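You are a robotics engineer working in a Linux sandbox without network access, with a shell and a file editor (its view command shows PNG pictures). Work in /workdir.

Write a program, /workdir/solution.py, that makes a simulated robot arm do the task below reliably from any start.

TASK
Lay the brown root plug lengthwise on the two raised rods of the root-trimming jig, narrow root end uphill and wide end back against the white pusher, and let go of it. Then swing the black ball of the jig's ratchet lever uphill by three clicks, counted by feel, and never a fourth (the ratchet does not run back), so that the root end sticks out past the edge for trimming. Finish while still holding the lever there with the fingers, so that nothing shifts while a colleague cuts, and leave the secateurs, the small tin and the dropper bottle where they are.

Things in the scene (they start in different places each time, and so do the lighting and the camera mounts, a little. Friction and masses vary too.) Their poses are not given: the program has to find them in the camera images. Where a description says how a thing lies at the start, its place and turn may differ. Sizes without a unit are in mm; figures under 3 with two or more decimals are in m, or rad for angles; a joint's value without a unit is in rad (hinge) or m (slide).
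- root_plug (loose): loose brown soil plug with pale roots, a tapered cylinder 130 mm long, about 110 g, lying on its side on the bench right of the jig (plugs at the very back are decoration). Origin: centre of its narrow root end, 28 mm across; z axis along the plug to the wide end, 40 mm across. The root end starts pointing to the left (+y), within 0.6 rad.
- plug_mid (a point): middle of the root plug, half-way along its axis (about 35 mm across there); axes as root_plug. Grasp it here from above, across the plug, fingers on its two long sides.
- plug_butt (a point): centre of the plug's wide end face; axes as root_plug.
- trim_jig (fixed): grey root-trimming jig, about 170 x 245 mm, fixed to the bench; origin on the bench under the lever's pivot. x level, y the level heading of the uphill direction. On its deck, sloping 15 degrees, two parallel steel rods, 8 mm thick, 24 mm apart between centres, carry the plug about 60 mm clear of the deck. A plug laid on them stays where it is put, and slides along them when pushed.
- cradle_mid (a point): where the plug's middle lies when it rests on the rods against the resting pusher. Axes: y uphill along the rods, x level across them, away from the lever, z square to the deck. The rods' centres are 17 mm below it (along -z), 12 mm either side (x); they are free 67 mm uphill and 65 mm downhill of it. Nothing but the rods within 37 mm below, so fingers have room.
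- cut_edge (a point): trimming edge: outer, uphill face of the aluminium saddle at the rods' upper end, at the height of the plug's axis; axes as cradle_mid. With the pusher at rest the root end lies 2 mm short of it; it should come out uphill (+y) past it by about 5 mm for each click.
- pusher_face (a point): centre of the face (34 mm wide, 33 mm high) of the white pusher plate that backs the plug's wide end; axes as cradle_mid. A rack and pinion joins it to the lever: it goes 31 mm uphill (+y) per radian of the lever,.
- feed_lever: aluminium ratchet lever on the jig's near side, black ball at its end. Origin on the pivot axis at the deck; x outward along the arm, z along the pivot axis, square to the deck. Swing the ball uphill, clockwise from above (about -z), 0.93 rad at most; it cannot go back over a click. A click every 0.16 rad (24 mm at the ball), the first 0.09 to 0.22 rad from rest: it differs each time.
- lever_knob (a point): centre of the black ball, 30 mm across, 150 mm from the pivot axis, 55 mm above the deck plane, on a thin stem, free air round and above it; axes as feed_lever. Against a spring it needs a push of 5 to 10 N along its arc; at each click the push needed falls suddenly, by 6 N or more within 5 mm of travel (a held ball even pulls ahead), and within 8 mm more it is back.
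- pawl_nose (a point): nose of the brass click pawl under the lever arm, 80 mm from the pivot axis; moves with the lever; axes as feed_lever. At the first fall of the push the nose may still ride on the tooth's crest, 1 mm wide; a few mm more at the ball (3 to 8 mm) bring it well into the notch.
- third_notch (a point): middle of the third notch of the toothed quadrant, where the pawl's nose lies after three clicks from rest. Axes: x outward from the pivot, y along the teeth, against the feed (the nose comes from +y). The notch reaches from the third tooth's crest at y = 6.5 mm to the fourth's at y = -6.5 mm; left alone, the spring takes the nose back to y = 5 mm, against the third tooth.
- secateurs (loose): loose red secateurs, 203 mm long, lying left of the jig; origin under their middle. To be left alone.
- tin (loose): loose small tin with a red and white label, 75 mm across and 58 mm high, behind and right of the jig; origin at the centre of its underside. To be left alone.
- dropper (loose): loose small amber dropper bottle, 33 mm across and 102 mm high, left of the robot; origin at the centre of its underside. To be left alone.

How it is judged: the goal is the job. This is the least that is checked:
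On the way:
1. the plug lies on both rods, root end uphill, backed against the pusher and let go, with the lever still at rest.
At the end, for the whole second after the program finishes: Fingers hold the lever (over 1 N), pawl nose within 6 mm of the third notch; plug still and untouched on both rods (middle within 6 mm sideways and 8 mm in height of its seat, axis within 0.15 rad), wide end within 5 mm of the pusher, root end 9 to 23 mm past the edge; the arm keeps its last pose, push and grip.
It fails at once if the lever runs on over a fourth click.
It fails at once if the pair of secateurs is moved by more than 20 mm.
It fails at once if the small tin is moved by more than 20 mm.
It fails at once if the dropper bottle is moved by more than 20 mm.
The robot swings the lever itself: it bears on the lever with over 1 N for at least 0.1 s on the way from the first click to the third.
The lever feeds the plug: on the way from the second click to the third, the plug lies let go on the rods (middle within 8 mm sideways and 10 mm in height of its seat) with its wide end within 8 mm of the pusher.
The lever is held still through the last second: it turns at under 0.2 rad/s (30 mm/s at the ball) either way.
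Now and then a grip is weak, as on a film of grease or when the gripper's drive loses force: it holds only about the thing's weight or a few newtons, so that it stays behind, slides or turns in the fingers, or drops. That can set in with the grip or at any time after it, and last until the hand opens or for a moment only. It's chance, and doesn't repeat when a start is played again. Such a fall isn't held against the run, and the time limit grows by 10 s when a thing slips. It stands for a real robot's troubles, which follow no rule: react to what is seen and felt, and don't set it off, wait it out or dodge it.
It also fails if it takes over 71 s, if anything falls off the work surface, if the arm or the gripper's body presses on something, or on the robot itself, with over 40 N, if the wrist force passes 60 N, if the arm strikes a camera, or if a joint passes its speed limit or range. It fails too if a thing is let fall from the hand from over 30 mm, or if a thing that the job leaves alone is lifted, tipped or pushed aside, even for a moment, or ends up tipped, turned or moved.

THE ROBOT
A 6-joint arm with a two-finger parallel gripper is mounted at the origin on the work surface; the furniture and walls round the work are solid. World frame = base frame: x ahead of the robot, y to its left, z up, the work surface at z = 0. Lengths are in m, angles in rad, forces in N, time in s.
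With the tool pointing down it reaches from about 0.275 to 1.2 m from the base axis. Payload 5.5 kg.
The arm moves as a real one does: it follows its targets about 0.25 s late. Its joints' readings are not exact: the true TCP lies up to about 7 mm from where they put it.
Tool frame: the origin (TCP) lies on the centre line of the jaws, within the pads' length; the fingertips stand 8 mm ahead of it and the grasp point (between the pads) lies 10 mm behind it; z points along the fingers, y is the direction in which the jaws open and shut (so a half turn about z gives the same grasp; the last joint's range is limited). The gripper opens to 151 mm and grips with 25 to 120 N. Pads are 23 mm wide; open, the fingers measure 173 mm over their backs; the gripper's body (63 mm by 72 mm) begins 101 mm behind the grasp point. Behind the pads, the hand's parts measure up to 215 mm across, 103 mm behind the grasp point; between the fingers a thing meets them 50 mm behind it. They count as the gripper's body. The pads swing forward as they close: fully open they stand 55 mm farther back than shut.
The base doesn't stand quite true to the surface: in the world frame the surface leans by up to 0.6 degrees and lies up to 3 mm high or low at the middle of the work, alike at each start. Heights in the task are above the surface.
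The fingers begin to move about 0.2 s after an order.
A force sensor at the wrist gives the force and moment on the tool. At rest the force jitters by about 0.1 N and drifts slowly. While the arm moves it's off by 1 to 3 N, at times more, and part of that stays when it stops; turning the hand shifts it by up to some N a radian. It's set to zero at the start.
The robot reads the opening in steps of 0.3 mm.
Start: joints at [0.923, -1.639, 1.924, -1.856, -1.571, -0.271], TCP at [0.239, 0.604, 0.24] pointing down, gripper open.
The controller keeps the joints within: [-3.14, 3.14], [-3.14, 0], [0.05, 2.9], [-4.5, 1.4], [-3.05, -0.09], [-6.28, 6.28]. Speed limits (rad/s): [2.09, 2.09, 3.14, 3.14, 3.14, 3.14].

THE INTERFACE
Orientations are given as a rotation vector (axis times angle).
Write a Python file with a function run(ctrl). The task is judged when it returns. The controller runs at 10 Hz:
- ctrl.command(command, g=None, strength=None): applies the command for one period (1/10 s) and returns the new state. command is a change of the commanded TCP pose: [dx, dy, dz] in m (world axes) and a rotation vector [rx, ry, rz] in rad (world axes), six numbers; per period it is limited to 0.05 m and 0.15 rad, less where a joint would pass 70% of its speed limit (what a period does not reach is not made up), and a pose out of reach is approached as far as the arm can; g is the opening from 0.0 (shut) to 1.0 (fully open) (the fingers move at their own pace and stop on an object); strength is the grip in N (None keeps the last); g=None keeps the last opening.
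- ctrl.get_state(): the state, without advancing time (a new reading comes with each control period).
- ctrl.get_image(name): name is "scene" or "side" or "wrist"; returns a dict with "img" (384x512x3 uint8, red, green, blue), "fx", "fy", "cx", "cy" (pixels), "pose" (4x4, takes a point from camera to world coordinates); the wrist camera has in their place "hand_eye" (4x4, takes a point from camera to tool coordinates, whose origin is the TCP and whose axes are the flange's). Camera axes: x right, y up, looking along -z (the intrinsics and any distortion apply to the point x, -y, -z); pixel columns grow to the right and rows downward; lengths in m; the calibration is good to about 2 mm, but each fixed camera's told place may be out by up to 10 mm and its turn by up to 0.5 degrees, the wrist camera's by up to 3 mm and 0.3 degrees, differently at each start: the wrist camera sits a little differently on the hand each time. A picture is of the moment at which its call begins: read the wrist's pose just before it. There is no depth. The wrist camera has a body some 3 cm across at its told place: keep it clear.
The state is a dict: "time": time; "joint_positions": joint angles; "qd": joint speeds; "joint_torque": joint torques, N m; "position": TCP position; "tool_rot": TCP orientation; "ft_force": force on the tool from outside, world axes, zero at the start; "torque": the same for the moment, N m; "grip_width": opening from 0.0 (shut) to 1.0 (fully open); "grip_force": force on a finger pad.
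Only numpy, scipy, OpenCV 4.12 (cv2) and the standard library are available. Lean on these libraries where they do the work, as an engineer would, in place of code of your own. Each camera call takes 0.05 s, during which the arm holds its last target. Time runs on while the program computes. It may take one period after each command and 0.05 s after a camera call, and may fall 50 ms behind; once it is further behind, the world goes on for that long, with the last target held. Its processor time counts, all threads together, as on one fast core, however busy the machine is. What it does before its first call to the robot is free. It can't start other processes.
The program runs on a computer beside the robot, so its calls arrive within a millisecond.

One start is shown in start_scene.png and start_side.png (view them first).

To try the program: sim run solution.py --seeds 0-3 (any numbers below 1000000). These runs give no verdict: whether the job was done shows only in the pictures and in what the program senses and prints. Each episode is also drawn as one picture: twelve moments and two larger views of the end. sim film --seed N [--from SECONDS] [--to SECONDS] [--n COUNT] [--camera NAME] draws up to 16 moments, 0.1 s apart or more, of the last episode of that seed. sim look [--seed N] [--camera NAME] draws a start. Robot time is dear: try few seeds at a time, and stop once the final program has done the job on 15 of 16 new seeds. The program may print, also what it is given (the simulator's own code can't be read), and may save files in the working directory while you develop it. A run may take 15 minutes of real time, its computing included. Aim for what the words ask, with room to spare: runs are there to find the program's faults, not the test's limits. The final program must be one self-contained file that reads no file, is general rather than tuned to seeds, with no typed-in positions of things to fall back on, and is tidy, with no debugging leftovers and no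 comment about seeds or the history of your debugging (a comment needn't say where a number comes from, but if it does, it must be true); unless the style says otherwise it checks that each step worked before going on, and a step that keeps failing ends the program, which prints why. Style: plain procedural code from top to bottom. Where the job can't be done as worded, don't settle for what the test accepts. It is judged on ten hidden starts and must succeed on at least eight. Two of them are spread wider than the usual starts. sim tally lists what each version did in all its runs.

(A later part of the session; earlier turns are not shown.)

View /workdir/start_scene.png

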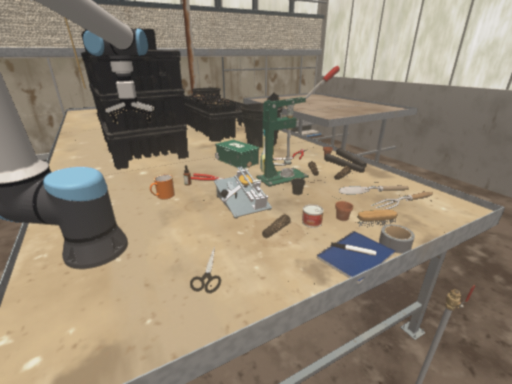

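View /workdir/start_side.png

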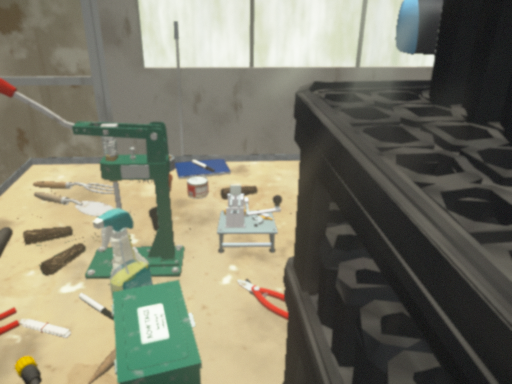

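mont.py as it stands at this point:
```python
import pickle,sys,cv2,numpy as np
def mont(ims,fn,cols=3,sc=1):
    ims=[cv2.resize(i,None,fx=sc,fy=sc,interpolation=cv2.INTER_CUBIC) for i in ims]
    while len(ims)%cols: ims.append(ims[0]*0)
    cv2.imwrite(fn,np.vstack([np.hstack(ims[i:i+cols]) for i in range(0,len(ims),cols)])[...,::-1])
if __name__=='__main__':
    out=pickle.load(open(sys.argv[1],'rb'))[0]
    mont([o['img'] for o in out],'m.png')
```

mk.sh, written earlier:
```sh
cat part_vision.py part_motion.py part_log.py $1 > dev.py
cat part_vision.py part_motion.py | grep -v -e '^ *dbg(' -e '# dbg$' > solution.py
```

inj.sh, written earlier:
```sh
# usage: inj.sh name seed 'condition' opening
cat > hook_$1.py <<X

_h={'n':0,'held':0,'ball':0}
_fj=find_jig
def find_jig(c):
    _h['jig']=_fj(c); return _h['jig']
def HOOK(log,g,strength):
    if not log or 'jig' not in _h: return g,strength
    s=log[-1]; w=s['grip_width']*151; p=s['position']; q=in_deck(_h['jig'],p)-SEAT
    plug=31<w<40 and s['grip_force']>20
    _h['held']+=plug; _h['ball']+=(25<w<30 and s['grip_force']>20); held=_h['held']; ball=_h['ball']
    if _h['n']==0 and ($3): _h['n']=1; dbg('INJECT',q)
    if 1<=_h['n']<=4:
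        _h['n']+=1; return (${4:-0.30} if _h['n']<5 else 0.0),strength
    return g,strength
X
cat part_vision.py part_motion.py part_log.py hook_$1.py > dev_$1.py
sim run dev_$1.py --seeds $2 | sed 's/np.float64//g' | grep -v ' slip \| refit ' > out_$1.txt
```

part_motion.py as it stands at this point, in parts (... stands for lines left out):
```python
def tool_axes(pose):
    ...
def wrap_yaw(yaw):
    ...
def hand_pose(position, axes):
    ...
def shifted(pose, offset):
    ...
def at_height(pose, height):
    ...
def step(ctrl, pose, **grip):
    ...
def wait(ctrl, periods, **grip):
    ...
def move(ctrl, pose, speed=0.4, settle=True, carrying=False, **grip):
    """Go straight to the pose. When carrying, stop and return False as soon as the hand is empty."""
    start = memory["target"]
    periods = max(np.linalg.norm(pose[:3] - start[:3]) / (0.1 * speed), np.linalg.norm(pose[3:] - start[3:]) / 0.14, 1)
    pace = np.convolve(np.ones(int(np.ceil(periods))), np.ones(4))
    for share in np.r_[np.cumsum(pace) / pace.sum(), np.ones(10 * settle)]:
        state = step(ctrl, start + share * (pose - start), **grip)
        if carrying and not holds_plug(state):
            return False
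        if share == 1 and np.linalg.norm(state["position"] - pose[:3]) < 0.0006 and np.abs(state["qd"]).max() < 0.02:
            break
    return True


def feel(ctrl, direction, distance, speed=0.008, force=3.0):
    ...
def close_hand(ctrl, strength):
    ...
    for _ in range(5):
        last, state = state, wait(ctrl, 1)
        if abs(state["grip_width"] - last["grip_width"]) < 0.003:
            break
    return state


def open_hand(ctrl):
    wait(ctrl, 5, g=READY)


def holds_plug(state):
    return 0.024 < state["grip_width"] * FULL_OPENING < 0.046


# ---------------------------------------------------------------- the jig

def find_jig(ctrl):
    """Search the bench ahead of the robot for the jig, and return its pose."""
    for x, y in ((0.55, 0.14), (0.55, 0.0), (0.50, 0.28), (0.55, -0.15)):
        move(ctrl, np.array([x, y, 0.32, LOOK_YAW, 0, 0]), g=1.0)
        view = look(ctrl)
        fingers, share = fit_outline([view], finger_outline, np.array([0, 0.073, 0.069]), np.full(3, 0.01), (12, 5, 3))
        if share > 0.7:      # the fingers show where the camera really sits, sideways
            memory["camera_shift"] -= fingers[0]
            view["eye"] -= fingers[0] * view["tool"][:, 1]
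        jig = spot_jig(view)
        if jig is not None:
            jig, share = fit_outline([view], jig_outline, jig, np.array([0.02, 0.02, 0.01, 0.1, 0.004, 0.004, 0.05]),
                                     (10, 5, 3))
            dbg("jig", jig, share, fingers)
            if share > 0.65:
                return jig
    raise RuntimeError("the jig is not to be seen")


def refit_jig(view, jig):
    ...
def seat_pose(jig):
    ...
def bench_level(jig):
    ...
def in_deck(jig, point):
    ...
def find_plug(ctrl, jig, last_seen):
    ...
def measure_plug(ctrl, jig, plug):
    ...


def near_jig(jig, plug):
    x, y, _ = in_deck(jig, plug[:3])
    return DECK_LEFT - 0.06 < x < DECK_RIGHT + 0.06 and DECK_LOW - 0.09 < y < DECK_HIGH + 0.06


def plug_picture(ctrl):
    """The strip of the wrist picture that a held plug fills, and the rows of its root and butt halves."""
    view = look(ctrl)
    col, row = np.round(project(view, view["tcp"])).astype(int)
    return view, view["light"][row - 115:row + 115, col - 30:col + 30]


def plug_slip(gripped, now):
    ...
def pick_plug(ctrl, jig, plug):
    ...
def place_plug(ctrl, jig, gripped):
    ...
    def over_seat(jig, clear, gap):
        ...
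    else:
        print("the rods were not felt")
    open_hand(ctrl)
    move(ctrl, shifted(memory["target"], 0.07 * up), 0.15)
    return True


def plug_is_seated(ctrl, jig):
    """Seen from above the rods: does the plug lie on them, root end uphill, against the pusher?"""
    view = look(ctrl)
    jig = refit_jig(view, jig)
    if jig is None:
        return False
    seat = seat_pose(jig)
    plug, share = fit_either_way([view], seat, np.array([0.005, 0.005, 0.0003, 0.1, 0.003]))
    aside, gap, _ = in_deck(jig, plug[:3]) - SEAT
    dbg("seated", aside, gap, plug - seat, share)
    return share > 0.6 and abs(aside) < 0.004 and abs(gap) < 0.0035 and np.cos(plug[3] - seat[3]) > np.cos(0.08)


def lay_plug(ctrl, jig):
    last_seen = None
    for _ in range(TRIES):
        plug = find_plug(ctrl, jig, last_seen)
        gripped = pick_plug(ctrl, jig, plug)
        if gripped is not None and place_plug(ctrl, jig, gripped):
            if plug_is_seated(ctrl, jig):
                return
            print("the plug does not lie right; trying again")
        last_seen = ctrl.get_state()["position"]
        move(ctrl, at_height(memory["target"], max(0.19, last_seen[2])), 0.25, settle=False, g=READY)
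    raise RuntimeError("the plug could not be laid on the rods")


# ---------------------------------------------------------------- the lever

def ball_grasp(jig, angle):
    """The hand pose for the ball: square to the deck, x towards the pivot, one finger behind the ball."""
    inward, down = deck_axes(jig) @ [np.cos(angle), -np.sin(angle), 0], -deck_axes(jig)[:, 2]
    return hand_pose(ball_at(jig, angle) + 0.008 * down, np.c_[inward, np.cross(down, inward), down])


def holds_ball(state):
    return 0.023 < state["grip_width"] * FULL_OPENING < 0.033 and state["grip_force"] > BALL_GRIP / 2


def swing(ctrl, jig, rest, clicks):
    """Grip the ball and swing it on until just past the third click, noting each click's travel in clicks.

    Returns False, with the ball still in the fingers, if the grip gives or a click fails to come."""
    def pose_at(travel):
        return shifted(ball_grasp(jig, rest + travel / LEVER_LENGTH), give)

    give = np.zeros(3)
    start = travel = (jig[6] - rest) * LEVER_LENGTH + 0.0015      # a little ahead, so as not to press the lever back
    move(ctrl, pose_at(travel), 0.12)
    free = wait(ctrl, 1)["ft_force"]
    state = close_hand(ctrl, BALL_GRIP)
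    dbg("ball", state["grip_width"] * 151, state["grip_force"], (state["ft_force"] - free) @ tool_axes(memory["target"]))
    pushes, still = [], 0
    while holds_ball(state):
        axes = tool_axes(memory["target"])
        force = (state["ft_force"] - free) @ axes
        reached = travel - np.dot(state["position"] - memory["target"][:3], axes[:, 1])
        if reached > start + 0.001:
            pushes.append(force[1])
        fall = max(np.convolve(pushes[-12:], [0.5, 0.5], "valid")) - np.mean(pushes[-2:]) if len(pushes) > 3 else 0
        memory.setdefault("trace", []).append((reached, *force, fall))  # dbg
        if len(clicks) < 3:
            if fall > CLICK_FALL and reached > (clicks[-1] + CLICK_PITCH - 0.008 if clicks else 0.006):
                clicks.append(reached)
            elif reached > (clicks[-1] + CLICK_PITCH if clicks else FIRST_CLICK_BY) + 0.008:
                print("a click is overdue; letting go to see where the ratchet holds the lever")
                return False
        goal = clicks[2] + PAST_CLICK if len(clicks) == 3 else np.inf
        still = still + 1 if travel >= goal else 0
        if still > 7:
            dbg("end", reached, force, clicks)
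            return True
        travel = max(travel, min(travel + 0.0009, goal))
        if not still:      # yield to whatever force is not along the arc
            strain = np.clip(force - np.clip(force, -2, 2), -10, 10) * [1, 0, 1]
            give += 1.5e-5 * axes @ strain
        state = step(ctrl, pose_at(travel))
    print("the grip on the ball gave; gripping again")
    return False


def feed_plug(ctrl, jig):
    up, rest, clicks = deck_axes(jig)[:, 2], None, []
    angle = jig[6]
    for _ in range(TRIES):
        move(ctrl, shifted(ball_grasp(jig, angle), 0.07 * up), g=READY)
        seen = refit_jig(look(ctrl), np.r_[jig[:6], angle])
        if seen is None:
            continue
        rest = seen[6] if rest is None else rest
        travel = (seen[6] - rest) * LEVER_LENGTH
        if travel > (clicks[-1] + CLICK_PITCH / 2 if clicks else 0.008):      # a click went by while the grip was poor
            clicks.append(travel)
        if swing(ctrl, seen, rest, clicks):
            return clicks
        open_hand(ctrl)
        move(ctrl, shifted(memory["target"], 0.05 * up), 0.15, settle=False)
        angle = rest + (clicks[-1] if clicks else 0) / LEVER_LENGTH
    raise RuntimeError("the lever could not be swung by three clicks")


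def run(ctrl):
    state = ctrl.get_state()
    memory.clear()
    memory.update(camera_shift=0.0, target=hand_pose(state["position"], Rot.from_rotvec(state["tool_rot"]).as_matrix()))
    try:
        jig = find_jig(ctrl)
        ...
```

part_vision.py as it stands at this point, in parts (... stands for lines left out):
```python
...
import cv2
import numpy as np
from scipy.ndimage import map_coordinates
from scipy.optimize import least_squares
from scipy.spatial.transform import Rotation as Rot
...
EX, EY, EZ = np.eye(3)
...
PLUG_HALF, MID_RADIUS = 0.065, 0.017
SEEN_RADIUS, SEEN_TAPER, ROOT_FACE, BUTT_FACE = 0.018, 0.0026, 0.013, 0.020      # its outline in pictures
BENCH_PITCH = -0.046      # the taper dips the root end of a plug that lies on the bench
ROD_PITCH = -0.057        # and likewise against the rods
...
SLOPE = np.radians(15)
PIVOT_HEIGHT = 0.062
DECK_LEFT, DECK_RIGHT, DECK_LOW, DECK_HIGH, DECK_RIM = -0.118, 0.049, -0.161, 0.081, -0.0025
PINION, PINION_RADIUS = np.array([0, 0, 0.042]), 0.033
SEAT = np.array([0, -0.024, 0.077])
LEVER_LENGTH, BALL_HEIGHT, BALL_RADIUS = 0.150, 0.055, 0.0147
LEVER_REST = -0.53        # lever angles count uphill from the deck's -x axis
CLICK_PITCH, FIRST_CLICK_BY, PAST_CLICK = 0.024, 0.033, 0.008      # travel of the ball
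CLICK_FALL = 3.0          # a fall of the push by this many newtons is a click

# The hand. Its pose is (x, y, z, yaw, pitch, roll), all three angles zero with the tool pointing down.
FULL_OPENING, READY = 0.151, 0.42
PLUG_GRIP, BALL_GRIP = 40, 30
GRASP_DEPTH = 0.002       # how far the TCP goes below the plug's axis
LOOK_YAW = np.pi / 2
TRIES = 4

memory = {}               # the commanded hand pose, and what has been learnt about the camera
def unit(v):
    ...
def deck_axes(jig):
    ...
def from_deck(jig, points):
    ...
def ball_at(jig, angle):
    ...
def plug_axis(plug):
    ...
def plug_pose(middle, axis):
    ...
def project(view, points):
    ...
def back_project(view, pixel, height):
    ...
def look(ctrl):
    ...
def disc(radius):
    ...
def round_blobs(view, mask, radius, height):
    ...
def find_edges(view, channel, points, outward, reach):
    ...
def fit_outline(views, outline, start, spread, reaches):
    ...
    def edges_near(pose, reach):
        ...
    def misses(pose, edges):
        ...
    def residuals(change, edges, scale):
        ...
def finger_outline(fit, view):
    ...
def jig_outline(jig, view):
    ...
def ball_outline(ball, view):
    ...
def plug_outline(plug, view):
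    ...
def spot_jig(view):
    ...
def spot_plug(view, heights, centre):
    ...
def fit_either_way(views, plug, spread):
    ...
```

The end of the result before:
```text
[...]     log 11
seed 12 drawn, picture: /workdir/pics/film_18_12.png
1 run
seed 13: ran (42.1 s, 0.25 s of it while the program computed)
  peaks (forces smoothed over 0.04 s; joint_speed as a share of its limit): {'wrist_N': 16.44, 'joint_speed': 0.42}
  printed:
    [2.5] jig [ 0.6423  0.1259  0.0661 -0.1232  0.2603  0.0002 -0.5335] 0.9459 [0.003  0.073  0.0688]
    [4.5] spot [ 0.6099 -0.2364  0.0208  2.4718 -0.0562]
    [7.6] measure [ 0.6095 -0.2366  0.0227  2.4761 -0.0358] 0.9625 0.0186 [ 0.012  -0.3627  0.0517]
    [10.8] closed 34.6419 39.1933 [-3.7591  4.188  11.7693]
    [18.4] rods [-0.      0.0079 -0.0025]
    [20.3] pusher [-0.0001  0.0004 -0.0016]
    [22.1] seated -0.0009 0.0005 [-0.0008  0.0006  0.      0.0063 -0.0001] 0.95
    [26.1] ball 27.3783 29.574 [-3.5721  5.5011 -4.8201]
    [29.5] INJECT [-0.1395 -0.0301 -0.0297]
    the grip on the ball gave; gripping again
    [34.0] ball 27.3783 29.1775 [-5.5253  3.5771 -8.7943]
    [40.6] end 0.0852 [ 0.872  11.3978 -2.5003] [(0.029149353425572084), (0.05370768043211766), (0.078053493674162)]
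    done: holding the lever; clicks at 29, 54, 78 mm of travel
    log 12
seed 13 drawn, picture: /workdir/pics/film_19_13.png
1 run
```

```bash
cd /workdir; python3 - <<'E'
s=open('part_motion.py').read()
def rep(a,b):
    global s
    assert s.count(a)==1,a
    s=s.replace(a,b)
rep('''        if share == 1 and np.linalg.norm(state["position"] - pose[:3]) < 0.0006 and np.abs(state["qd"]).max() < 0.02:
            break
''','''        if settle and share == 1 and np.abs(state["qd"]).max() < 0.02:
            axes = Rot.from_rotvec(state["tool_rot"]).as_matrix()
            if np.linalg.norm(state["position"] - pose[:3]) < 0.0008 and np.abs(axes - tool_axes(pose)).max() < 0.01:
                break
            if np.abs(state["qd"]).max() < 0.004 and np.linalg.norm(state["ft_force"]) < 6:
                memory["target"] = hand_pose(state["position"], axes)      # make up what the speed limits cut off
                dbg("resync", memory["target"] - pose)
''')
rep("np.ones(10 * settle)","np.ones(15 * settle)")
rep("((0.55, 0.14), (0.55, 0.0), (0.50, 0.28), (0.55, -0.15))","((0.55, 0.11), (0.55, -0.02), (0.50, 0.25), (0.55, -0.15))")
rep("if share > 0.7:      # the","if share > 0.7 and abs(fingers[0]) < 0.006:      # the")
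a=s.index("def plug_picture");b=s.index("def plug_is_seated")
s=s[:a]+'''def held_strip(view):
    """The strip of the wrist picture that a held plug fills."""
    col, row = np.round(project(view, view["tcp"])).astype(int)
    return view["light"][row - 115:row + 115, col - 30:col + 30]


def plug_slip(gripped, view):
    """By how many pixels the pattern of the plug's roots has moved in the hand since it was gripped."""
    shifts = []
    for top in (50, 130):
        match = cv2.matchTemplate(held_strip(view), held_strip(gripped)[top:top + 60, 14:46], cv2.TM_CCOEFF_NORMED)
        _, score, _, (col, row) = cv2.minMaxLoc(match)
        dbg("  slip", score, col - 14, row - top)
        shifts.append(np.hypot(col - 14, row - top) if score > 0.5 else np.inf)
    return max(shifts)


def held_firmly(ctrl, gripped, pixels):
    return ctrl.get_state()["grip_force"] > PLUG_GRIP / 2 and plug_slip(gripped, look(ctrl)) < pixels


def grasp_plug(ctrl, jig, plug):
    """Come down across the plug's middle and close the hand. True if it closed on the plug."""
    grasp = np.r_[plug[:3], wrap_yaw(plug[3]), plug[4], 0]
    down = tool_axes(grasp)[:, 2]
    guarded = 0.05 if near_jig(jig, plug) else 0.008
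    move(ctrl, shifted(grasp, (GRASP_DEPTH - guarded) * down), 0.15, g=NARROW)
    if feel(ctrl, down, guarded, 0.013, 4.0):
        dbg("blocked", memory["target"] - grasp)
        move(ctrl, shifted(memory["target"], -0.003 * down))
    state = close_hand(ctrl, PLUG_GRIP)
    dbg("closed", state["grip_width"] * 151, state["grip_force"], state["ft_force"])
    return holds_plug(state)


def over_seat(jig, clear, gap):
    """The hand pose that holds the plug so far clear of the rods and so far from the pusher."""
    seat = seat_pose(jig)
    return np.r_[seat[:3] + deck_axes(jig) @ [0, gap, clear - GRASP_DEPTH], wrap_yaw(seat[3]), seat[4], 0]


def carry_plug(ctrl, jig, gripped):
    """Lift the plug, turn it and bring it over the rods. False if it dropped, or slipped and was put back."""
    grasp, hover = memory["target"], over_seat(jig, 0.05, 0.008)
    risen = at_height(grasp, max(hover[2], grasp[2] + 0.04))
    if not move(ctrl, shifted(grasp, 0.025 * EZ), 0.1, carrying=True):
        return False
    if not held_firmly(ctrl, gripped, 4):
        feel(ctrl, -EZ, 0.025, 0.015, 6.0)
        return False
    if not (move(ctrl, risen, settle=False, carrying=True)
            and move(ctrl, np.r_[risen[:3], hover[3:]], settle=False, carrying=True)):
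        return False
    if not held_firmly(ctrl, gripped, 8):
        if move(ctrl, risen, settle=False, carrying=True) and move(ctrl, shifted(grasp, 0.055 * EZ), carrying=True):
            feel(ctrl, -EZ, 0.055, 0.015, 6.0)
        return False
    return move(ctrl, hover, carrying=True)


def seat_plug(ctrl, jig, gripped):
    """Lower the plug on to the rods and back it against the pusher, by feel."""
    view = look(ctrl)
    close_jig = refit_jig(view, jig)
    jig = jig if close_jig is None else close_jig
    _, uphill, up = deck_axes(jig).T
    clear, gap = (0.008, 0.008) if plug_slip(gripped, view) < 4 else (0.04, 0.018)      # more room if it has slipped
    if not move(ctrl, over_seat(jig, clear, gap), 0.1, carrying=True) or not feel(ctrl, -up, clear + 0.010):
        print("the rods were not felt")
        return
    dbg("rods", in_deck(jig, memory["target"][:3]) - SEAT)
    move(ctrl, shifted(memory["target"], 0.001 * up))
    if not feel(ctrl, -uphill, gap + 0.012):
        print("the pusher was not felt")
    dbg("pusher", in_deck(jig, memory["target"][:3]) - SEAT)


def let_go(ctrl):
    """Open the hand and draw it back along the fingers."""
    wait(ctrl, 4, g=NARROW)
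    move(ctrl, shifted(memory["target"], -0.07 * tool_axes(memory["target"])[:, 2]), 0.15, g=READY)


'''+s[b:]
rep('''def open_hand(ctrl):
    wait(ctrl, 5, g=READY)


''','')
a=s.index("def lay_plug");b=s.index("# ---------------------------------------------------------------- the lever")
s=s[:a]+'''def lay_plug(ctrl, jig):
    last_seen = None
    for _ in range(TRIES):
        plug = find_plug(ctrl, jig, last_seen)
        gripped = look(ctrl) if grasp_plug(ctrl, jig, plug) else None
        carried = gripped is not None and carry_plug(ctrl, jig, gripped)
        if carried:
            seat_plug(ctrl, jig, gripped)
        last_seen = ctrl.get_state()["position"]
        let_go(ctrl)
        if carried and plug_is_seated(ctrl, jig):
            return
        print("the plug does not lie right on the rods" if carried else "the plug was missed, slipped or dropped")
        move(ctrl, at_height(memory["target"], max(0.19, memory["target"][2])), settle=False)
    raise RuntimeError("the plug could not be laid on the rods")


'''+s[b:]
rep('''def holds_ball(state):
    return 0.023 < state["grip_width"] * FULL_OPENING < 0.033 and state["grip_force"] > BALL_GRIP / 2
''','''def holds_ball(state):
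    return 0.024 < state["grip_width"] * FULL_OPENING < 0.031 and state["grip_force"] > BALL_GRIP / 2


def find_ball(ctrl, jig, angle):
    """From above the lever, the jig's pose with the lever's angle, sought up to a click either way; or None."""
    move(ctrl, shifted(ball_grasp(jig, angle), 0.07 * deck_axes(jig)[:, 2]), g=READY)
    view = look(ctrl)
    for turn in (0, 0.08, -0.08, 0.16, -0.16):
        seen = refit_jig(view, np.r_[jig[:6], angle + turn])
        if seen is not None and fit_outline([view], ball_outline, ball_at(seen, seen[6]), 0.001, (3,))[1] > 0.7:
            return seen
    return None
''')
rep('''max(np.convolve(pushes[-12:], [0.5, 0.5], "valid")) - np.mean(pushes[-2:])''','''sorted(pushes[-13:])[-2] - max(pushes[-2:])''')
rep("if clicks else 0.006)","if clicks else 0.008)")
a=s.index("def feed_plug");b=s.index("def run")
s=s[:a]+'''def feed_plug(ctrl, jig):
    """Swing the lever by three clicks and keep hold of it. Returns the ball's travel at each click."""
    rest, clicks = jig[6], []
    for _ in range(TRIES):
        seen = find_ball(ctrl, jig, rest + (clicks[-1] if clicks else 0) / LEVER_LENGTH)
        if seen is None:
            print("the ball is not to be seen")
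            continue
        # A lever that was let go rests at its last click, which corrects the count after a poor grip.
        travel = (seen[6] - rest) * LEVER_LENGTH
        clicks = [click for click in clicks if click < travel + 0.007]
        if travel > (clicks[-1] + CLICK_PITCH / 2 if clicks else 0.008):
            clicks.append(travel)
        dbg("lever", travel, clicks)
        if swing(ctrl, seen, rest, clicks):
            return clicks
        let_go(ctrl)
    raise RuntimeError("the lever could not be swung by three clicks")


'''+s[b:]
rep('''print("a click is overdue; letting go to see where the ratchet holds the lever")''','''print("a click failed to come")''')
rep("the grip on the ball gave; gripping again","the grip on the ball gave")
open('part_motion.py','w').write(s)
s=open('part_vision.py').read()
rep("FULL_OPENING, READY = 0.151, 0.42","FULL_OPENING = 0.151\nREADY, NARROW = 0.42, 0.36      # openings, as shares of the full one")
rep("CLICK_FALL = 3.0","CLICK_FALL = 2.8")
open('part_vision.py','w').write(s)
E
sh mk.sh; python3 - <<'E'
import pickle,numpy as np
for k in range(1,12):
    tr=np.array(pickle.load(open(f'/workdir/d/r{k}.pk','rb'))[2]); tr=tr[tr[:,0]>tr[0,0]+.001]; p=list(tr[:,2])
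    fall=np.array([sorted(p[:i+1][-13:])[-2]-max(p[i-1:i+1]) if i>3 else 0 for i in range(len(p))])
    from scipy.signal import find_peaks
    pk=find_peaks(fall,height=.6,distance=10)[0]; print(k,[(int(tr[i,0]*1e3),round(float(fall[i]),1)) for i in pk])
E
sh inj.sh a 14 'plug and q[1]>-0.24 and p[2]>0.17 and held>28 and np.abs(log[-1]["cmd"][:2]).max()>.005'; sh inj.sh b 15 'plug and q[1]>-0.17 and p[2]>0.15';  sh inj.sh c 16 'plug and q[1]>-0.09 and p[2]>0.15'; cat out_[abc].txt
```

```text
1 [(29, 5.8), (53, 5.4), (77, 5.2)]
2 [(21, 4.7), (45, 4.7), (69, 5.5)]
3 [(5, 0.7), (25, 4.7), (49, 5.0), (74, 6.1)]
4 [(16, 6.9), (42, 4.6), (65, 8.9)]
5 [(31, 5.2), (56, 5.9), (79, 5.3)]
6 [(30, 9.6), (56, 4.8), (79, 4.2)]
7 [(23, 4.8), (48, 5.0), (72, 4.2)]
8 [(20, 5.1), (44, 4.5), (67, 4.9)]
9 [(25, 4.8), (50, 5.5), (74, 5.1)]
10 [(21, 4.1), (36, 0.6), (46, 4.5), (70, 5.5)]
11 [(16, 1.1), (28, 4.1), (51, 4.3), (76, 5.0)]
seed 14: ran (54.15 s, 0.7 s of it while the program computed)
  peaks (forces smoothed over 0.04 s; joint_speed as a share of its limit): {'wrist_N': 13.24, 'joint_speed': 0.52}
  printed:
    [2.4] jig [ 0.6389  0.0696  0.065   0.1775  0.2597  0.0005 -0.5331] 0.9189 [0.0019 0.0727 0.0687]
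    [4.3] spot [ 0.4037 -0.3716  0.0205  3.6295 -0.0767]
    [8.3] measure [ 0.4084 -0.3708  0.0224  3.6243 -0.03  ] 0.975 0.0194 [-0.3046 -0.3906  0.0595]
    [11.5] closed 34.9213 39.1007 [-3.1426  4.4888 11.0157]
    [15.7] INJECT [-0.2214 -0.2381  0.1131]
    the plug was missed, slipped or dropped
    [19.7] spot [ 0.5396 -0.1332  0.0252  8.1232 -0.0763]
    [22.8] measure [ 0.5408 -0.1355  0.0231 14.3959 -0.1134] 0.975 0.0201 [-0.1328 -0.1892  0.0069]
    [29.3] closed 36.3181 39.1241 [-4.418   3.2369 11.5686]
    [35.9] rods [ 0.0001  0.0079 -0.0031]
    [37.7] pusher [ 0.      0.0004 -0.0022]
    [39.4] seated 0.0007 0.0007 [ 0.0005  0.0008  0.0001  0.0061 -0.0002] 0.9
    [41.2] lever -0.0008 []
    [43.4] ball 27.3783 30.0211 [-2.902   9.0688 -1.8437]
    [52.7] end 0.0767 [ 0.2755 10.5017 -1.6114] [(0.02000005182084027), (0.045327402511180864), (0.06972686430220726)]
    done: holding the lever; clicks at 20, 45, 70 mm of travel
    log 13
seed 14 drawn, picture: /workdir/pics/film_20_14.png
1 run
seed 15: ran (52.54 s, 0.69 s of it while the program computed)
  peaks (forces smoothed over 0.04 s; joint_speed as a share of its limit): {'wrist_N': 13.28, 'joint_speed': 0.47}
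  printed:
    [2.4] jig [ 0.6334  0.119   0.0668 -0.231   0.2598  0.0009 -0.5311] 0.9595 [-0.0013  0.0733  0.0692]
    [4.2] spot [ 0.4391 -0.3693  0.0261  6.1514 -0.0318]
    [7.9] measure [ 0.4409 -0.3682  0.0239  6.1425 -0.0336] 0.975 0.0191 [-0.0759 -0.5119  0.0916]
    [11.1] closed 34.6419 39.0557 [-3.0828  3.8949 11.5321]
    [15.5] INJECT [-0.0215 -0.1404  0.0872]
    the plug was missed, slipped or dropped
    [19.5] spot [ 0.606   0.0321  0.147   1.2321 -0.1077]
    [22.4] measure [ 0.608   0.0341  0.1486  7.5143 -0.3221] 0.9 0.1437 [-0.0053 -0.0644  0.1017]
    [28.6] closed 34.6419 40.0178 [-0.0734  1.1842  4.3585]
    [34.2] rods [0.0001 0.008  0.0008]
    [36.1] pusher [ 0.0001 -0.0003  0.0018]
    [37.8] seated -0.0003 0.0013 [-0.      0.0014 -0.      0.0091 -0.0001] 0.875
    [39.6] lever -0.001 []
    [41.8] ball 27.3783 29.3549 [-5.1702  7.2977 -7.2541]
    [51.1] end 0.077 [ 2.2139 11.0598 -2.0295] [(0.021971949235293994), (0.04632483828372021), (0.06976526623975043)]
    done: holding the lever; clicks at 22, 46, 70 mm of travel
    log 14
seed 15 drawn, picture: /workdir/pics/film_21_15.png
1 run
seed 16: ran (54.13 s, 0.68 s of it while the program computed)
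  peaks (forces smoothed over 0.04 s; joint_speed as a share of its limit): {'wrist_N': 15.29, 'joint_speed': 0.48}
  printed:
    [2.4] jig [ 0.6287  0.0763  0.0671 -0.0802  0.2589  0.0011 -0.529 ] 0.9324 [0.001  0.0731 0.0692]
    [4.3] spot [ 0.4729 -0.2504  0.0221  4.7136 -0.0558]
    [9.1] measure [ 0.4749 -0.2475  0.0222  4.7197 -0.0621] 0.975 0.0171 [-0.1275 -0.3354  0.0423]
    [12.2] closed 34.9213 38.8202 [-5.0018  4.4801 13.3446]
    [17.6] INJECT [-0.0293 -0.0625  0.0667]
    the plug was missed, slipped or dropped
    [21.6] spot [ 0.6217  0.0209  0.147   1.4479 -0.079 ]
    [24.5] measure [ 0.6223  0.022   0.1498  1.4561 -0.1001] 0.9 0.1447 [-0.0022 -0.0317  0.094 ]
    [30.5] closed 34.6419 40.1353 [ 0.0765 -0.3115  3.6034]
    [35.8] rods [-0.      0.0079 -0.0001]
    [37.5] pusher [-0.0001  0.0011  0.0009]
    [39.2] seated -0.001 0.0007 [-0.0009  0.0008  0.      0.0103 -0.0001] 0.975
    [41.0] lever -0.0011 []
    [43.3] ball 27.3783 29.6941 [-4.2312  7.9272 -3.723 ]
    [52.7] end 0.0776 [-0.5622 10.1441 -1.6129] [(0.02077896501071124), (0.04606468272301336), (0.07046026339064393)]
    done: holding the lever; clicks at 21, 46, 70 mm of travel
    log 15
seed 16 drawn, picture: /workdir/pics/film_22_16.png
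1 run
```

```bash
cd /workdir; python3 -c "
import pickle
from mont import mont
ims=[]
for k in (13,14,15):
    out=pickle.load(open(f'd/r{k}.pk','rb'))[0]
    late=[o for o in out if o['state']['time']>19 and o['name']=='wrist']
    ims+=[late[i]['img'] for i in (0,2,3,-3)]
mont(ims,'m.png',4,0.9)"
cat > hook_s.py <<'E'

_ps=plug_slip; _n=[0]
def plug_slip(a,b):
    _n[0]+=1; r=_ps(a,b)
    return 20 if _n[0] in (2,5) else r
E
cat part_vision.py part_motion.py part_log.py hook_s.py > dev_s.py; sim run dev_s.py --seeds 17 | sed 's/np.float64//g' | grep -v ' slip \| refit '
sh inj.sh d 18 'ball>20 and memory["trace"][-1][0]>0.05 and memory["trace"][-1][4]>1.2' 0.34; cat out_d.txt
```

View /workdir/m.png

```text
seed 17: ran (70.6 s, 1.15 s of it while the program computed)
  peaks (forces smoothed over 0.04 s; joint_speed as a share of its limit): {'wrist_N': 22.75, 'joint_speed': 0.38}
  printed:
    [2.4] jig [ 0.6411  0.0505  0.0669 -0.073   0.2592  0.001  -0.5301] 0.9054 [0.0012 0.0733 0.0692]
    [4.3] spot [ 0.4888 -0.2208  0.0202  1.0028 -0.0494]
    [7.4] measure [ 0.4904 -0.2221  0.0231  1.0068 -0.0335] 0.975 0.0182 [-0.1305 -0.2846  0.03  ]
    [10.6] closed 34.3625 38.9598 [-4.0307  4.1921 13.2327]
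    the plug was missed, slipped or dropped
    [22.8] spot [ 0.489  -0.2211  0.0207  1.005  -0.0434]
    [26.0] measure [ 0.4895 -0.2217  0.0233  1.0086 -0.0234] 0.9625 0.0184 [-0.1314 -0.2843  0.0301]
    [29.3] closed 36.3181 4.677 [0.7588 0.804  0.7261]
    the plug was missed, slipped or dropped
    [33.8] spot [ 0.4877 -0.2219  0.0202  1.0038 -0.0488]
    [36.9] measure [ 0.4882 -0.2225  0.0231  1.0074 -0.0216] 0.9625 0.0182 [-0.1326 -0.2852  0.0302]
    [40.1] closed 34.3625 38.982 [-3.6707  4.5901 13.3683]
    [50.6] rods [ 0.0001  0.0178 -0.0022]
    [53.7] pusher [ 0.      0.0003 -0.0013]
    [55.4] seated -0.0011 0.0008 [-0.0011  0.0009  0.      6.287  -0.0004] 0.975
    [57.2] lever -0.0008 []
    [59.4] ball 27.3783 29.7612 [-3.4991  6.179  -4.3318]
    [69.2] end 0.0812 [ 1.5667 11.7352 -1.0849] [(0.027364240106608595), (0.05078050510327837), (0.07418619067434326)]
    done: holding the lever; clicks at 27, 51, 74 mm of travel
    log 16
seed 17 drawn, picture: /workdir/pics/film_23_17.png
1 run
seed 18: ran (53.83 s, 0.68 s of it while the program computed)
  peaks (forces smoothed over 0.04 s; joint_speed as a share of its limit): {'wrist_N': 36.42, 'joint_speed': 0.36}
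  printed:
    [2.4] jig [ 0.6208  0.1077  0.0663 -0.2148  0.2599  0.0003 -0.5337] 0.9459 [0.0019 0.0734 0.0694]
    [4.2] spot [ 0.4318 -0.3275  0.0222  1.7219 -0.0486]
    [7.2] measure [ 0.4336 -0.3283  0.0232  1.7254 -0.0438] 0.9875 0.0188 [-0.09   -0.4613  0.0779]
    [10.4] closed 34.9213 38.8948 [-3.9991  6.2577 14.6457]
    the plug was missed, slipped or dropped
    [17.2] spot [ 0.4328 -0.3315  0.0204  1.7245 -0.0456]
    [20.3] measure [ 0.4334 -0.331   0.0236  1.724  -0.0525] 0.975 0.0192 [-0.0897 -0.4638  0.079 ]
    [23.4] closed 34.9213 38.8945 [-3.7947  5.995  13.8919]
    [30.8] rods [ 0.0001  0.0079 -0.0032]
    [32.6] pusher [ 0.0001  0.0005 -0.0023]
    [34.3] seated -0.0006 0.0007 [-0.0005  0.0008 -0.      0.003  -0.    ] 0.975
    [36.1] lever -0.0006 []
    [38.3] ball 27.3783 29.3665 [-4.8099  6.6344 -6.4551]
    [45.5] INJECT [-0.1493  0.0046 -0.0302]
    the grip on the ball gave
    [48.6] lever 0.0658 [(0.016884807906176556), (0.04123597514494877), (0.065776653050938)]
    [50.9] ball 27.3783 28.9834 [ -6.3141   5.4323 -11.3409]
    [52.4] end 0.0729 [ 2.082  12.0549  1.2466] [(0.016884807906176556), (0.04123597514494877), (0.065776653050938)]
    done: holding the lever; clicks at 17, 41, 66 mm of travel
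    log 17
seed 18 drawn, picture: /workdir/pics/film_24_18.png
1 run
```

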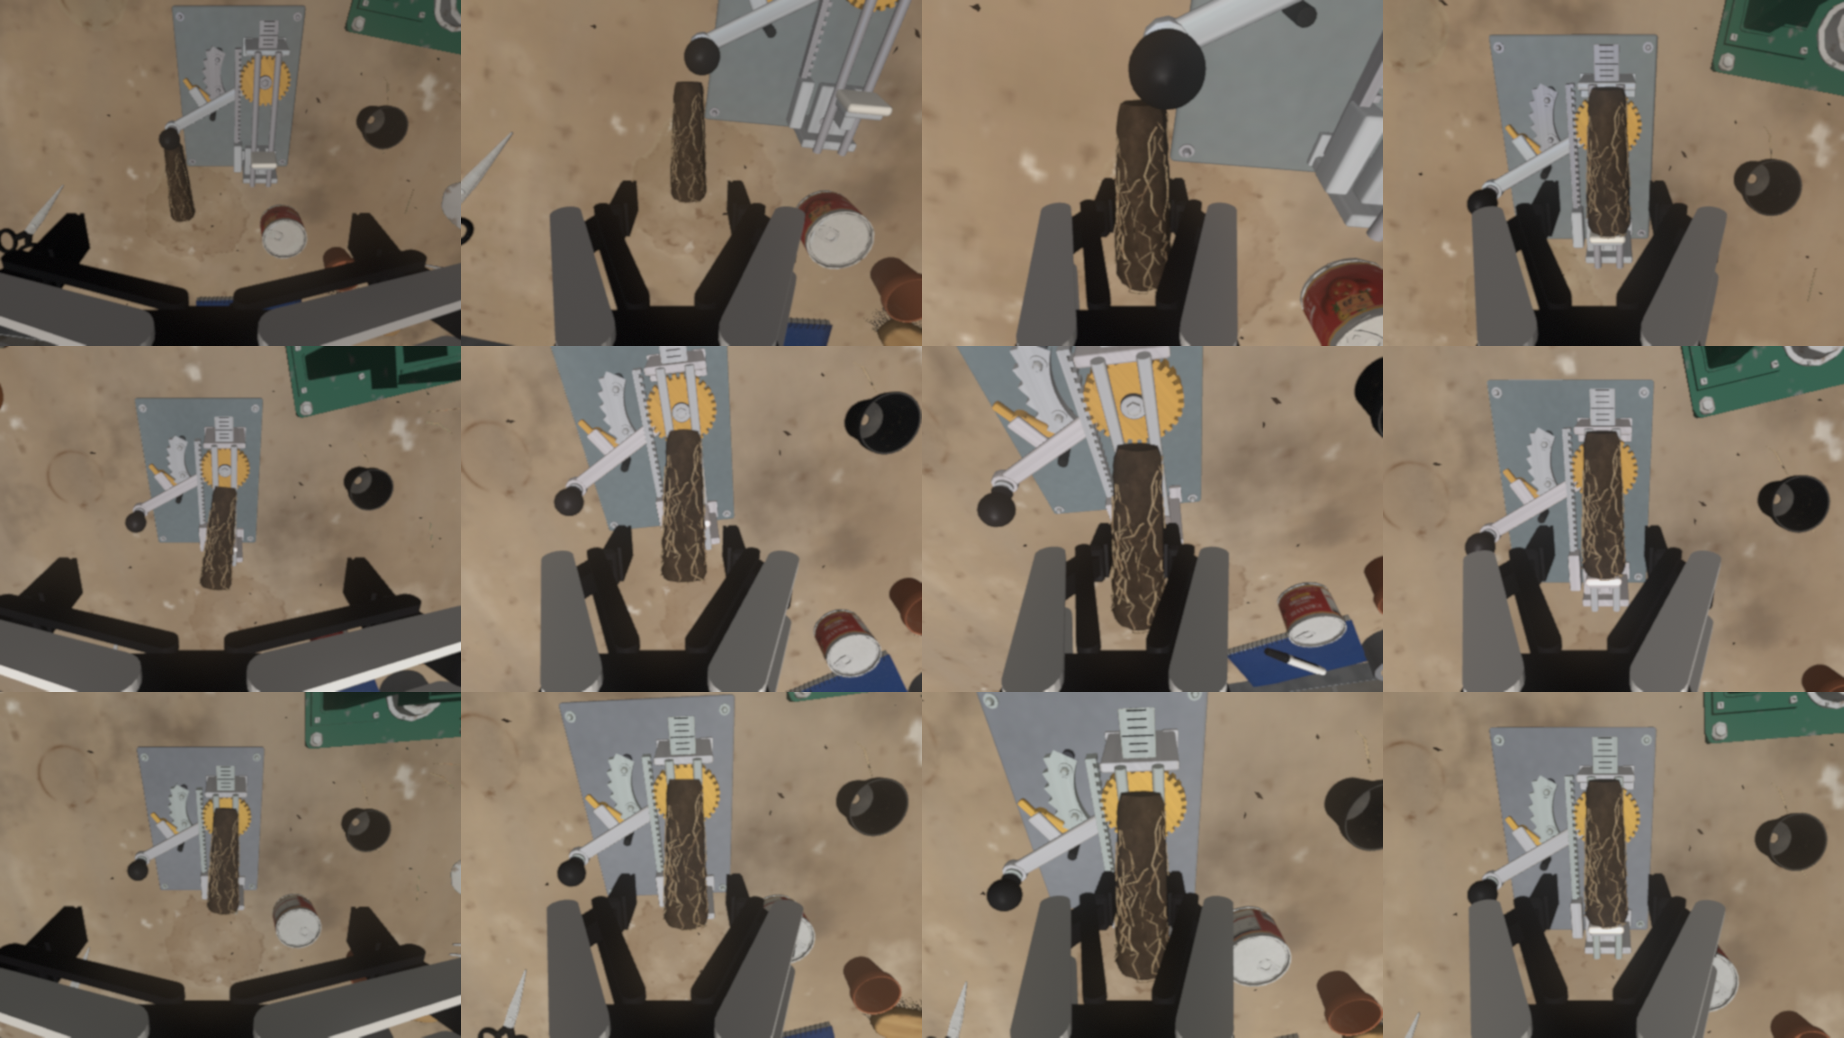

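```bash
cd /workdir; python3 - <<'E'
import pickle,numpy as np
from mont import mont
np.set_printoptions(precision=3,suppress=True,linewidth=200)
for k,ts in ((16,[(28.7,31.5)]),(17,[(10,15.5),(45.3,47.2)])):
    out,log,_=pickle.load(open(f'd/r{k}.pk','rb'))
    for s in log:
        if any(a<s['time']<b for a,b in ts): print(k,round(s['time'],1),s['position'],round(s['grip_width']*151,1),round(s['grip_force'],1),s['ft_force'],s['g'])
mont([o['img'] for o in out if 10<o['state']['time']<18],'m.png',4,.9)
E
```

View /workdir/m.png

```text
16 28.7 [ 0.489 -0.222  0.02 ] 54.5 0.0 [0.074 0.38  0.332] 0.0
16 28.8 [ 0.489 -0.222  0.02 ] 39.9 0.0 [0.084 0.388 0.309] 0.0
16 28.9 [ 0.489 -0.222  0.02 ] 34.4 39.0 [-3.859  4.624 13.067] 0.0
16 29.0 [ 0.489 -0.222  0.02 ] 34.4 39.0 [-3.79   4.487 12.818] 0.0
16 29.1 [ 0.489 -0.222  0.02 ] 35.5 20.0 [-0.012  0.914 -0.644] None
16 29.2 [ 0.489 -0.222  0.02 ] 36.3 5.0 [0.833 0.839 0.441] None
16 29.3 [ 0.489 -0.222  0.02 ] 36.3 4.7 [0.759 0.804 0.726] None
16 29.5 [ 0.489 -0.222  0.02 ] 36.3 4.6 [ 0.769  0.579 -0.069] None
16 29.6 [ 0.489 -0.222  0.021] 36.3 4.5 [ 0.659  0.433 -0.636] None
16 29.7 [ 0.489 -0.222  0.023] 36.3 4.3 [ 0.865 -0.449 -0.024] None
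16 29.8 [ 0.489 -0.222  0.026] 36.3 3.3 [ 0.83   0.028 -0.398] None
16 29.9 [ 0.489 -0.222  0.031] 36.0 4.2 [ 0.328 -0.169  0.572] None
16 30.0 [ 0.489 -0.222  0.036] 34.1 4.7 [ 0.559 -0.001  2.854] None
16 30.1 [ 0.49  -0.222  0.04 ] 29.6 4.7 [-1.319  2.202  6.044] None
16 30.2 [ 0.49  -0.222  0.043] 24.3 4.8 [-1.051  2.229  8.923] None
16 30.3 [ 0.49  -0.222  0.044] 20.7 4.7 [-0.808  1.748  8.401] None
16 30.4 [ 0.49  -0.222  0.045] 19.0 4.7 [-0.126  1.521  8.49 ] 0.36
16 30.5 [ 0.49  -0.222  0.045] 18.2 4.7 [-0.09   1.327  8.371] 0.36
16 30.6 [ 0.489 -0.222  0.045] 32.4 0.0 [0.329 0.391 0.586] 0.36
16 30.7 [ 0.489 -0.222  0.045] 48.3 0.0 [0.386 0.447 0.608] 0.36
16 30.8 [ 0.489 -0.222  0.045] 54.5 0.0 [0.753 0.254 0.153] 0.42
16 30.9 [ 0.489 -0.221  0.046] 54.5 0.0 [ 0.35   0.167 -0.258] 0.42
16 31.0 [ 0.489 -0.221  0.05 ] 63.4 0.0 [ 0.384  0.631 -1.066] 0.42
16 31.1 [ 0.489 -0.221  0.056] 63.4 0.0 [ 0.758 -0.264 -1.548] 0.42
16 31.2 [ 0.49  -0.221  0.065] 63.4 0.0 [-0.422  0.361 -1.684] 0.42
16 31.3 [ 0.49  -0.221  0.076] 63.4 0.0 [-0.187  0.255  0.575] 0.42
16 31.4 [ 0.491 -0.22   0.088] 63.4 0.0 [-0.263  0.652 -0.398] 0.42
16 31.5 [ 0.491 -0.22   0.098] 63.4 0.0 [ 0.049 -0.81   0.283] 0.42
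17 10.1 [ 0.433 -0.329  0.019] 39.9 0.0 [-0.132 -0.345  0.464] 0.0
17 10.2 [ 0.434 -0.329  0.02 ] 34.9 38.8 [-4.013  6.472 15.046] 0.0
17 10.3 [ 0.434 -0.329  0.02 ] 34.9 38.9 [-3.869  6.238 14.648] 0.0
17 10.4 [ 0.434 -0.329  0.02 ] 34.9 38.9 [-3.999  6.258 14.646] None
17 10.5 [ 0.434 -0.329  0.02 ] 34.9 39.3 [-2.583  4.394 10.463] None
17 10.6 [ 0.433 -0.329  0.02 ] 34.6 40.4 [-0.149  1.338 -0.688] None
17 10.7 [ 0.433 -0.329  0.022] 34.4 40.6 [ 0.035 -0.139 -1.559] None
17 10.8 [ 0.433 -0.329  0.026] 34.4 40.6 [ 0.125 -0.007 -1.7  ] None
17 10.9 [ 0.433 -0.329  0.031] 34.4 40.6 [ 0.447 -0.665 -1.121] None
17 11.0 [ 0.433 -0.329  0.035] 34.4 40.6 [ 0.56  -1.114 -1.932] None
17 11.1 [ 0.433 -0.329  0.039] 34.4 40.6 [ 1.037 -0.685 -1.183] None
17 11.2 [ 0.433 -0.329  0.042] 34.4 40.6 [ 0.23  -0.392 -0.723] None
17 11.3 [ 0.433 -0.329  0.043] 34.4 40.6 [-0.022 -0.399 -1.059] None
17 11.4 [ 0.433 -0.329  0.044] 34.4 40.6 [-0.351 -0.417 -1.223] None
17 11.6 [ 0.433 -0.329  0.044] 34.4 40.6 [ 0.004 -0.045 -1.263] None
17 11.7 [ 0.433 -0.329  0.044] 34.4 40.6 [-0.111 -0.426 -1.074] None
17 11.8 [ 0.433 -0.329  0.044] 34.4 40.6 [-0.101 -0.194 -1.059] None
17 11.9 [ 0.433 -0.329  0.043] 34.4 40.6 [-0.351 -0.101 -1.19 ] None
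17 12.0 [ 0.433 -0.329  0.042] 34.4 40.6 [-0.303 -0.245 -1.483] None
17 12.1 [ 0.433 -0.329  0.04 ] 34.4 40.6 [-0.184 -0.447 -1.036] None
17 12.2 [ 0.433 -0.329  0.039] 34.4 40.6 [-0.002 -0.517 -1.336] None
17 12.3 [ 0.433 -0.329  0.037] 34.4 40.6 [-0.008 -0.9   -1.371] None
17 12.4 [ 0.433 -0.329  0.036] 34.4 40.6 [-0.179 -0.51  -1.371] None
17 12.5 [ 0.433 -0.329  0.034] 34.4 40.6 [-0.301  0.143 -0.808] None
17 12.6 [ 0.433 -0.329  0.033] 34.4 40.6 [-0.532 -0.354 -1.358] None
17 12.7 [ 0.433 -0.329  0.031] 34.4 40.6 [-0.096 -0.057 -1.625] None
17 12.8 [ 0.433 -0.329  0.03 ] 34.4 40.6 [-0.189 -0.467 -1.627] None
17 12.9 [ 0.433 -0.329  0.028] 34.4 40.6 [ 0.505 -0.931 -1.312] None
17 13.0 [ 0.433 -0.329  0.027] 34.4 40.6 [ 0.043 -0.347 -0.806] None
17 13.1 [ 0.433 -0.329  0.025] 34.4 40.6 [ 0.116 -0.415 -0.47 ] None
17 13.2 [ 0.433 -0.329  0.024] 34.4 40.6 [-0.157 -0.66  -0.841] None
17 13.3 [ 0.433 -0.329  0.022] 34.4 40.6 [ 0.022 -0.548 -0.653] None
17 13.4 [ 0.433 -0.329  0.021] 34.4 40.6 [-0.292 -0.476 -1.097] None
17 13.5 [ 0.433 -0.329  0.021] 34.4 43.5 [-7.94  10.639 23.922] None
17 13.6 [ 0.434 -0.329  0.02 ] 34.4 44.7 [-11.465  15.211  33.161] None
17 13.7 [ 0.434 -0.329  0.021] 34.4 43.6 [-8.86  11.399 24.027] 0.36
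17 13.8 [ 0.433 -0.329  0.021] 34.4 42.7 [-6.409  7.721 16.473] 0.36
17 13.9 [ 0.434 -0.329  0.02 ] 48.6 0.0 [-0.469 -0.494  0.31 ] 0.36
17 14.0 [ 0.433 -0.329  0.02 ] 54.5 0.0 [-0.386 -0.483  0.128] 0.36
17 14.1 [ 0.433 -0.329  0.021] 54.5 0.0 [-0.477 -0.735  0.094] 0.42
17 14.2 [ 0.433 -0.329  0.022] 54.5 0.0 [-0.357 -1.014 -0.585] 0.42
17 14.3 [ 0.433 -0.328  0.025] 63.4 0.0 [ 0.002 -1.057 -0.798] 0.42
17 14.4 [ 0.433 -0.328  0.031] 63.4 0.0 [-0.345 -0.443 -0.162] 0.42
17 14.5 [ 0.433 -0.328  0.041] 63.4 0.0 [ 0.07  -1.031  0.033] 0.42
17 14.6 [ 0.433 -0.328  0.052] 63.4 0.0 [-0.572 -0.271  0.509] 0.42
17 14.7 [ 0.433 -0.327  0.064] 63.4 0.0 [-0.648  0.423 -1.152] 0.42
17 14.8 [ 0.433 -0.327  0.074] 63.4 0.0 [-0.704 -1.037 -0.87 ] 0.42
17 14.9 [ 0.433 -0.326  0.081] 63.4 0.0 [-0.16   0.238  0.692] 0.42
17 15.0 [ 0.433 -0.326  0.086] 63.4 0.0 [-0.165 -0.384  0.138] 0.42
17 15.1 [ 0.433 -0.326  0.088] 63.4 0.0 [-0.004 -0.696  0.585] 0.42
17 15.2 [ 0.433 -0.326  0.089] 63.4 0.0 [-0.118 -0.455  0.1  ] 0.42
17 15.3 [ 0.433 -0.326  0.09 ] 63.4 0.0 [-0.309 -0.349 -0.12 ] 0.42
17 15.4 [ 0.433 -0.326  0.09 ] 63.4 0.0 [ 0.112 -0.513 -0.748] None
17 15.5 [ 0.433 -0.325  0.093] 63.4 0.0 [-0.521 -0.164 -1.05 ] None
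17 45.4 [0.468 0.109 0.106] 27.4 30.3 [ -2.484 -10.699   1.34 ] None
17 45.5 [0.468 0.109 0.107] 27.4 30.3 [ -2.344 -10.444   0.902] None
17 45.6 [0.469 0.11  0.107] 27.4 30.3 [-2.231 -9.706  0.999] 0.34
17 45.7 [0.469 0.111 0.107] 27.4 30.3 [-2.263 -8.105  1.768] 0.34
17 45.8 [0.469 0.113 0.107] 41.6 1.8 [-1.665  4.496  1.082] 0.34
17 45.9 [0.469 0.114 0.108] 51.4 0.0 [-0.027 -0.494 -0.161] 0.0
17 46.0 [0.469 0.114 0.108] 51.4 0.0 [-0.073 -0.362 -0.252] 0.36
17 46.1 [0.469 0.115 0.108] 37.2 0.0 [ 0.271 -0.174 -0.374] 0.36
17 46.2 [0.469 0.115 0.108] 51.4 0.0 [ 0.023 -0.387  0.193] 0.36
17 46.3 [0.469 0.115 0.108] 54.5 0.0 [ 0.325 -0.424  0.248] 0.42
17 46.4 [0.469 0.114 0.109] 54.5 0.0 [ 0.296 -0.009 -0.477] 0.42
17 46.5 [0.469 0.114 0.112] 63.4 0.0 [ 0.6    1.145 -0.634] 0.42
17 46.6 [0.468 0.112 0.118] 63.4 0.0 [ 0.147  0.268 -0.162] 0.42
17 46.7 [0.468 0.11  0.127] 63.4 0.0 [ 0.272 -0.502  0.638] 0.42
17 46.8 [0.467 0.107 0.138] 63.4 0.0 [ 1.731 -0.039 -0.412] 0.42
17 46.9 [0.467 0.104 0.15 ] 63.4 0.0 [ 1.983 -0.633  0.357] 0.42
17 47.0 [0.466 0.101 0.159] 63.4 0.0 [0.264 0.218 0.142] 0.42
17 47.1 [0.466 0.099 0.167] 63.4 0.0 [ 0.68  -0.114  0.755] 0.42
17 47.2 [0.466 0.098 0.171] 63.4 0.0 [-0.081 -0.519  0.633] 0.42
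```

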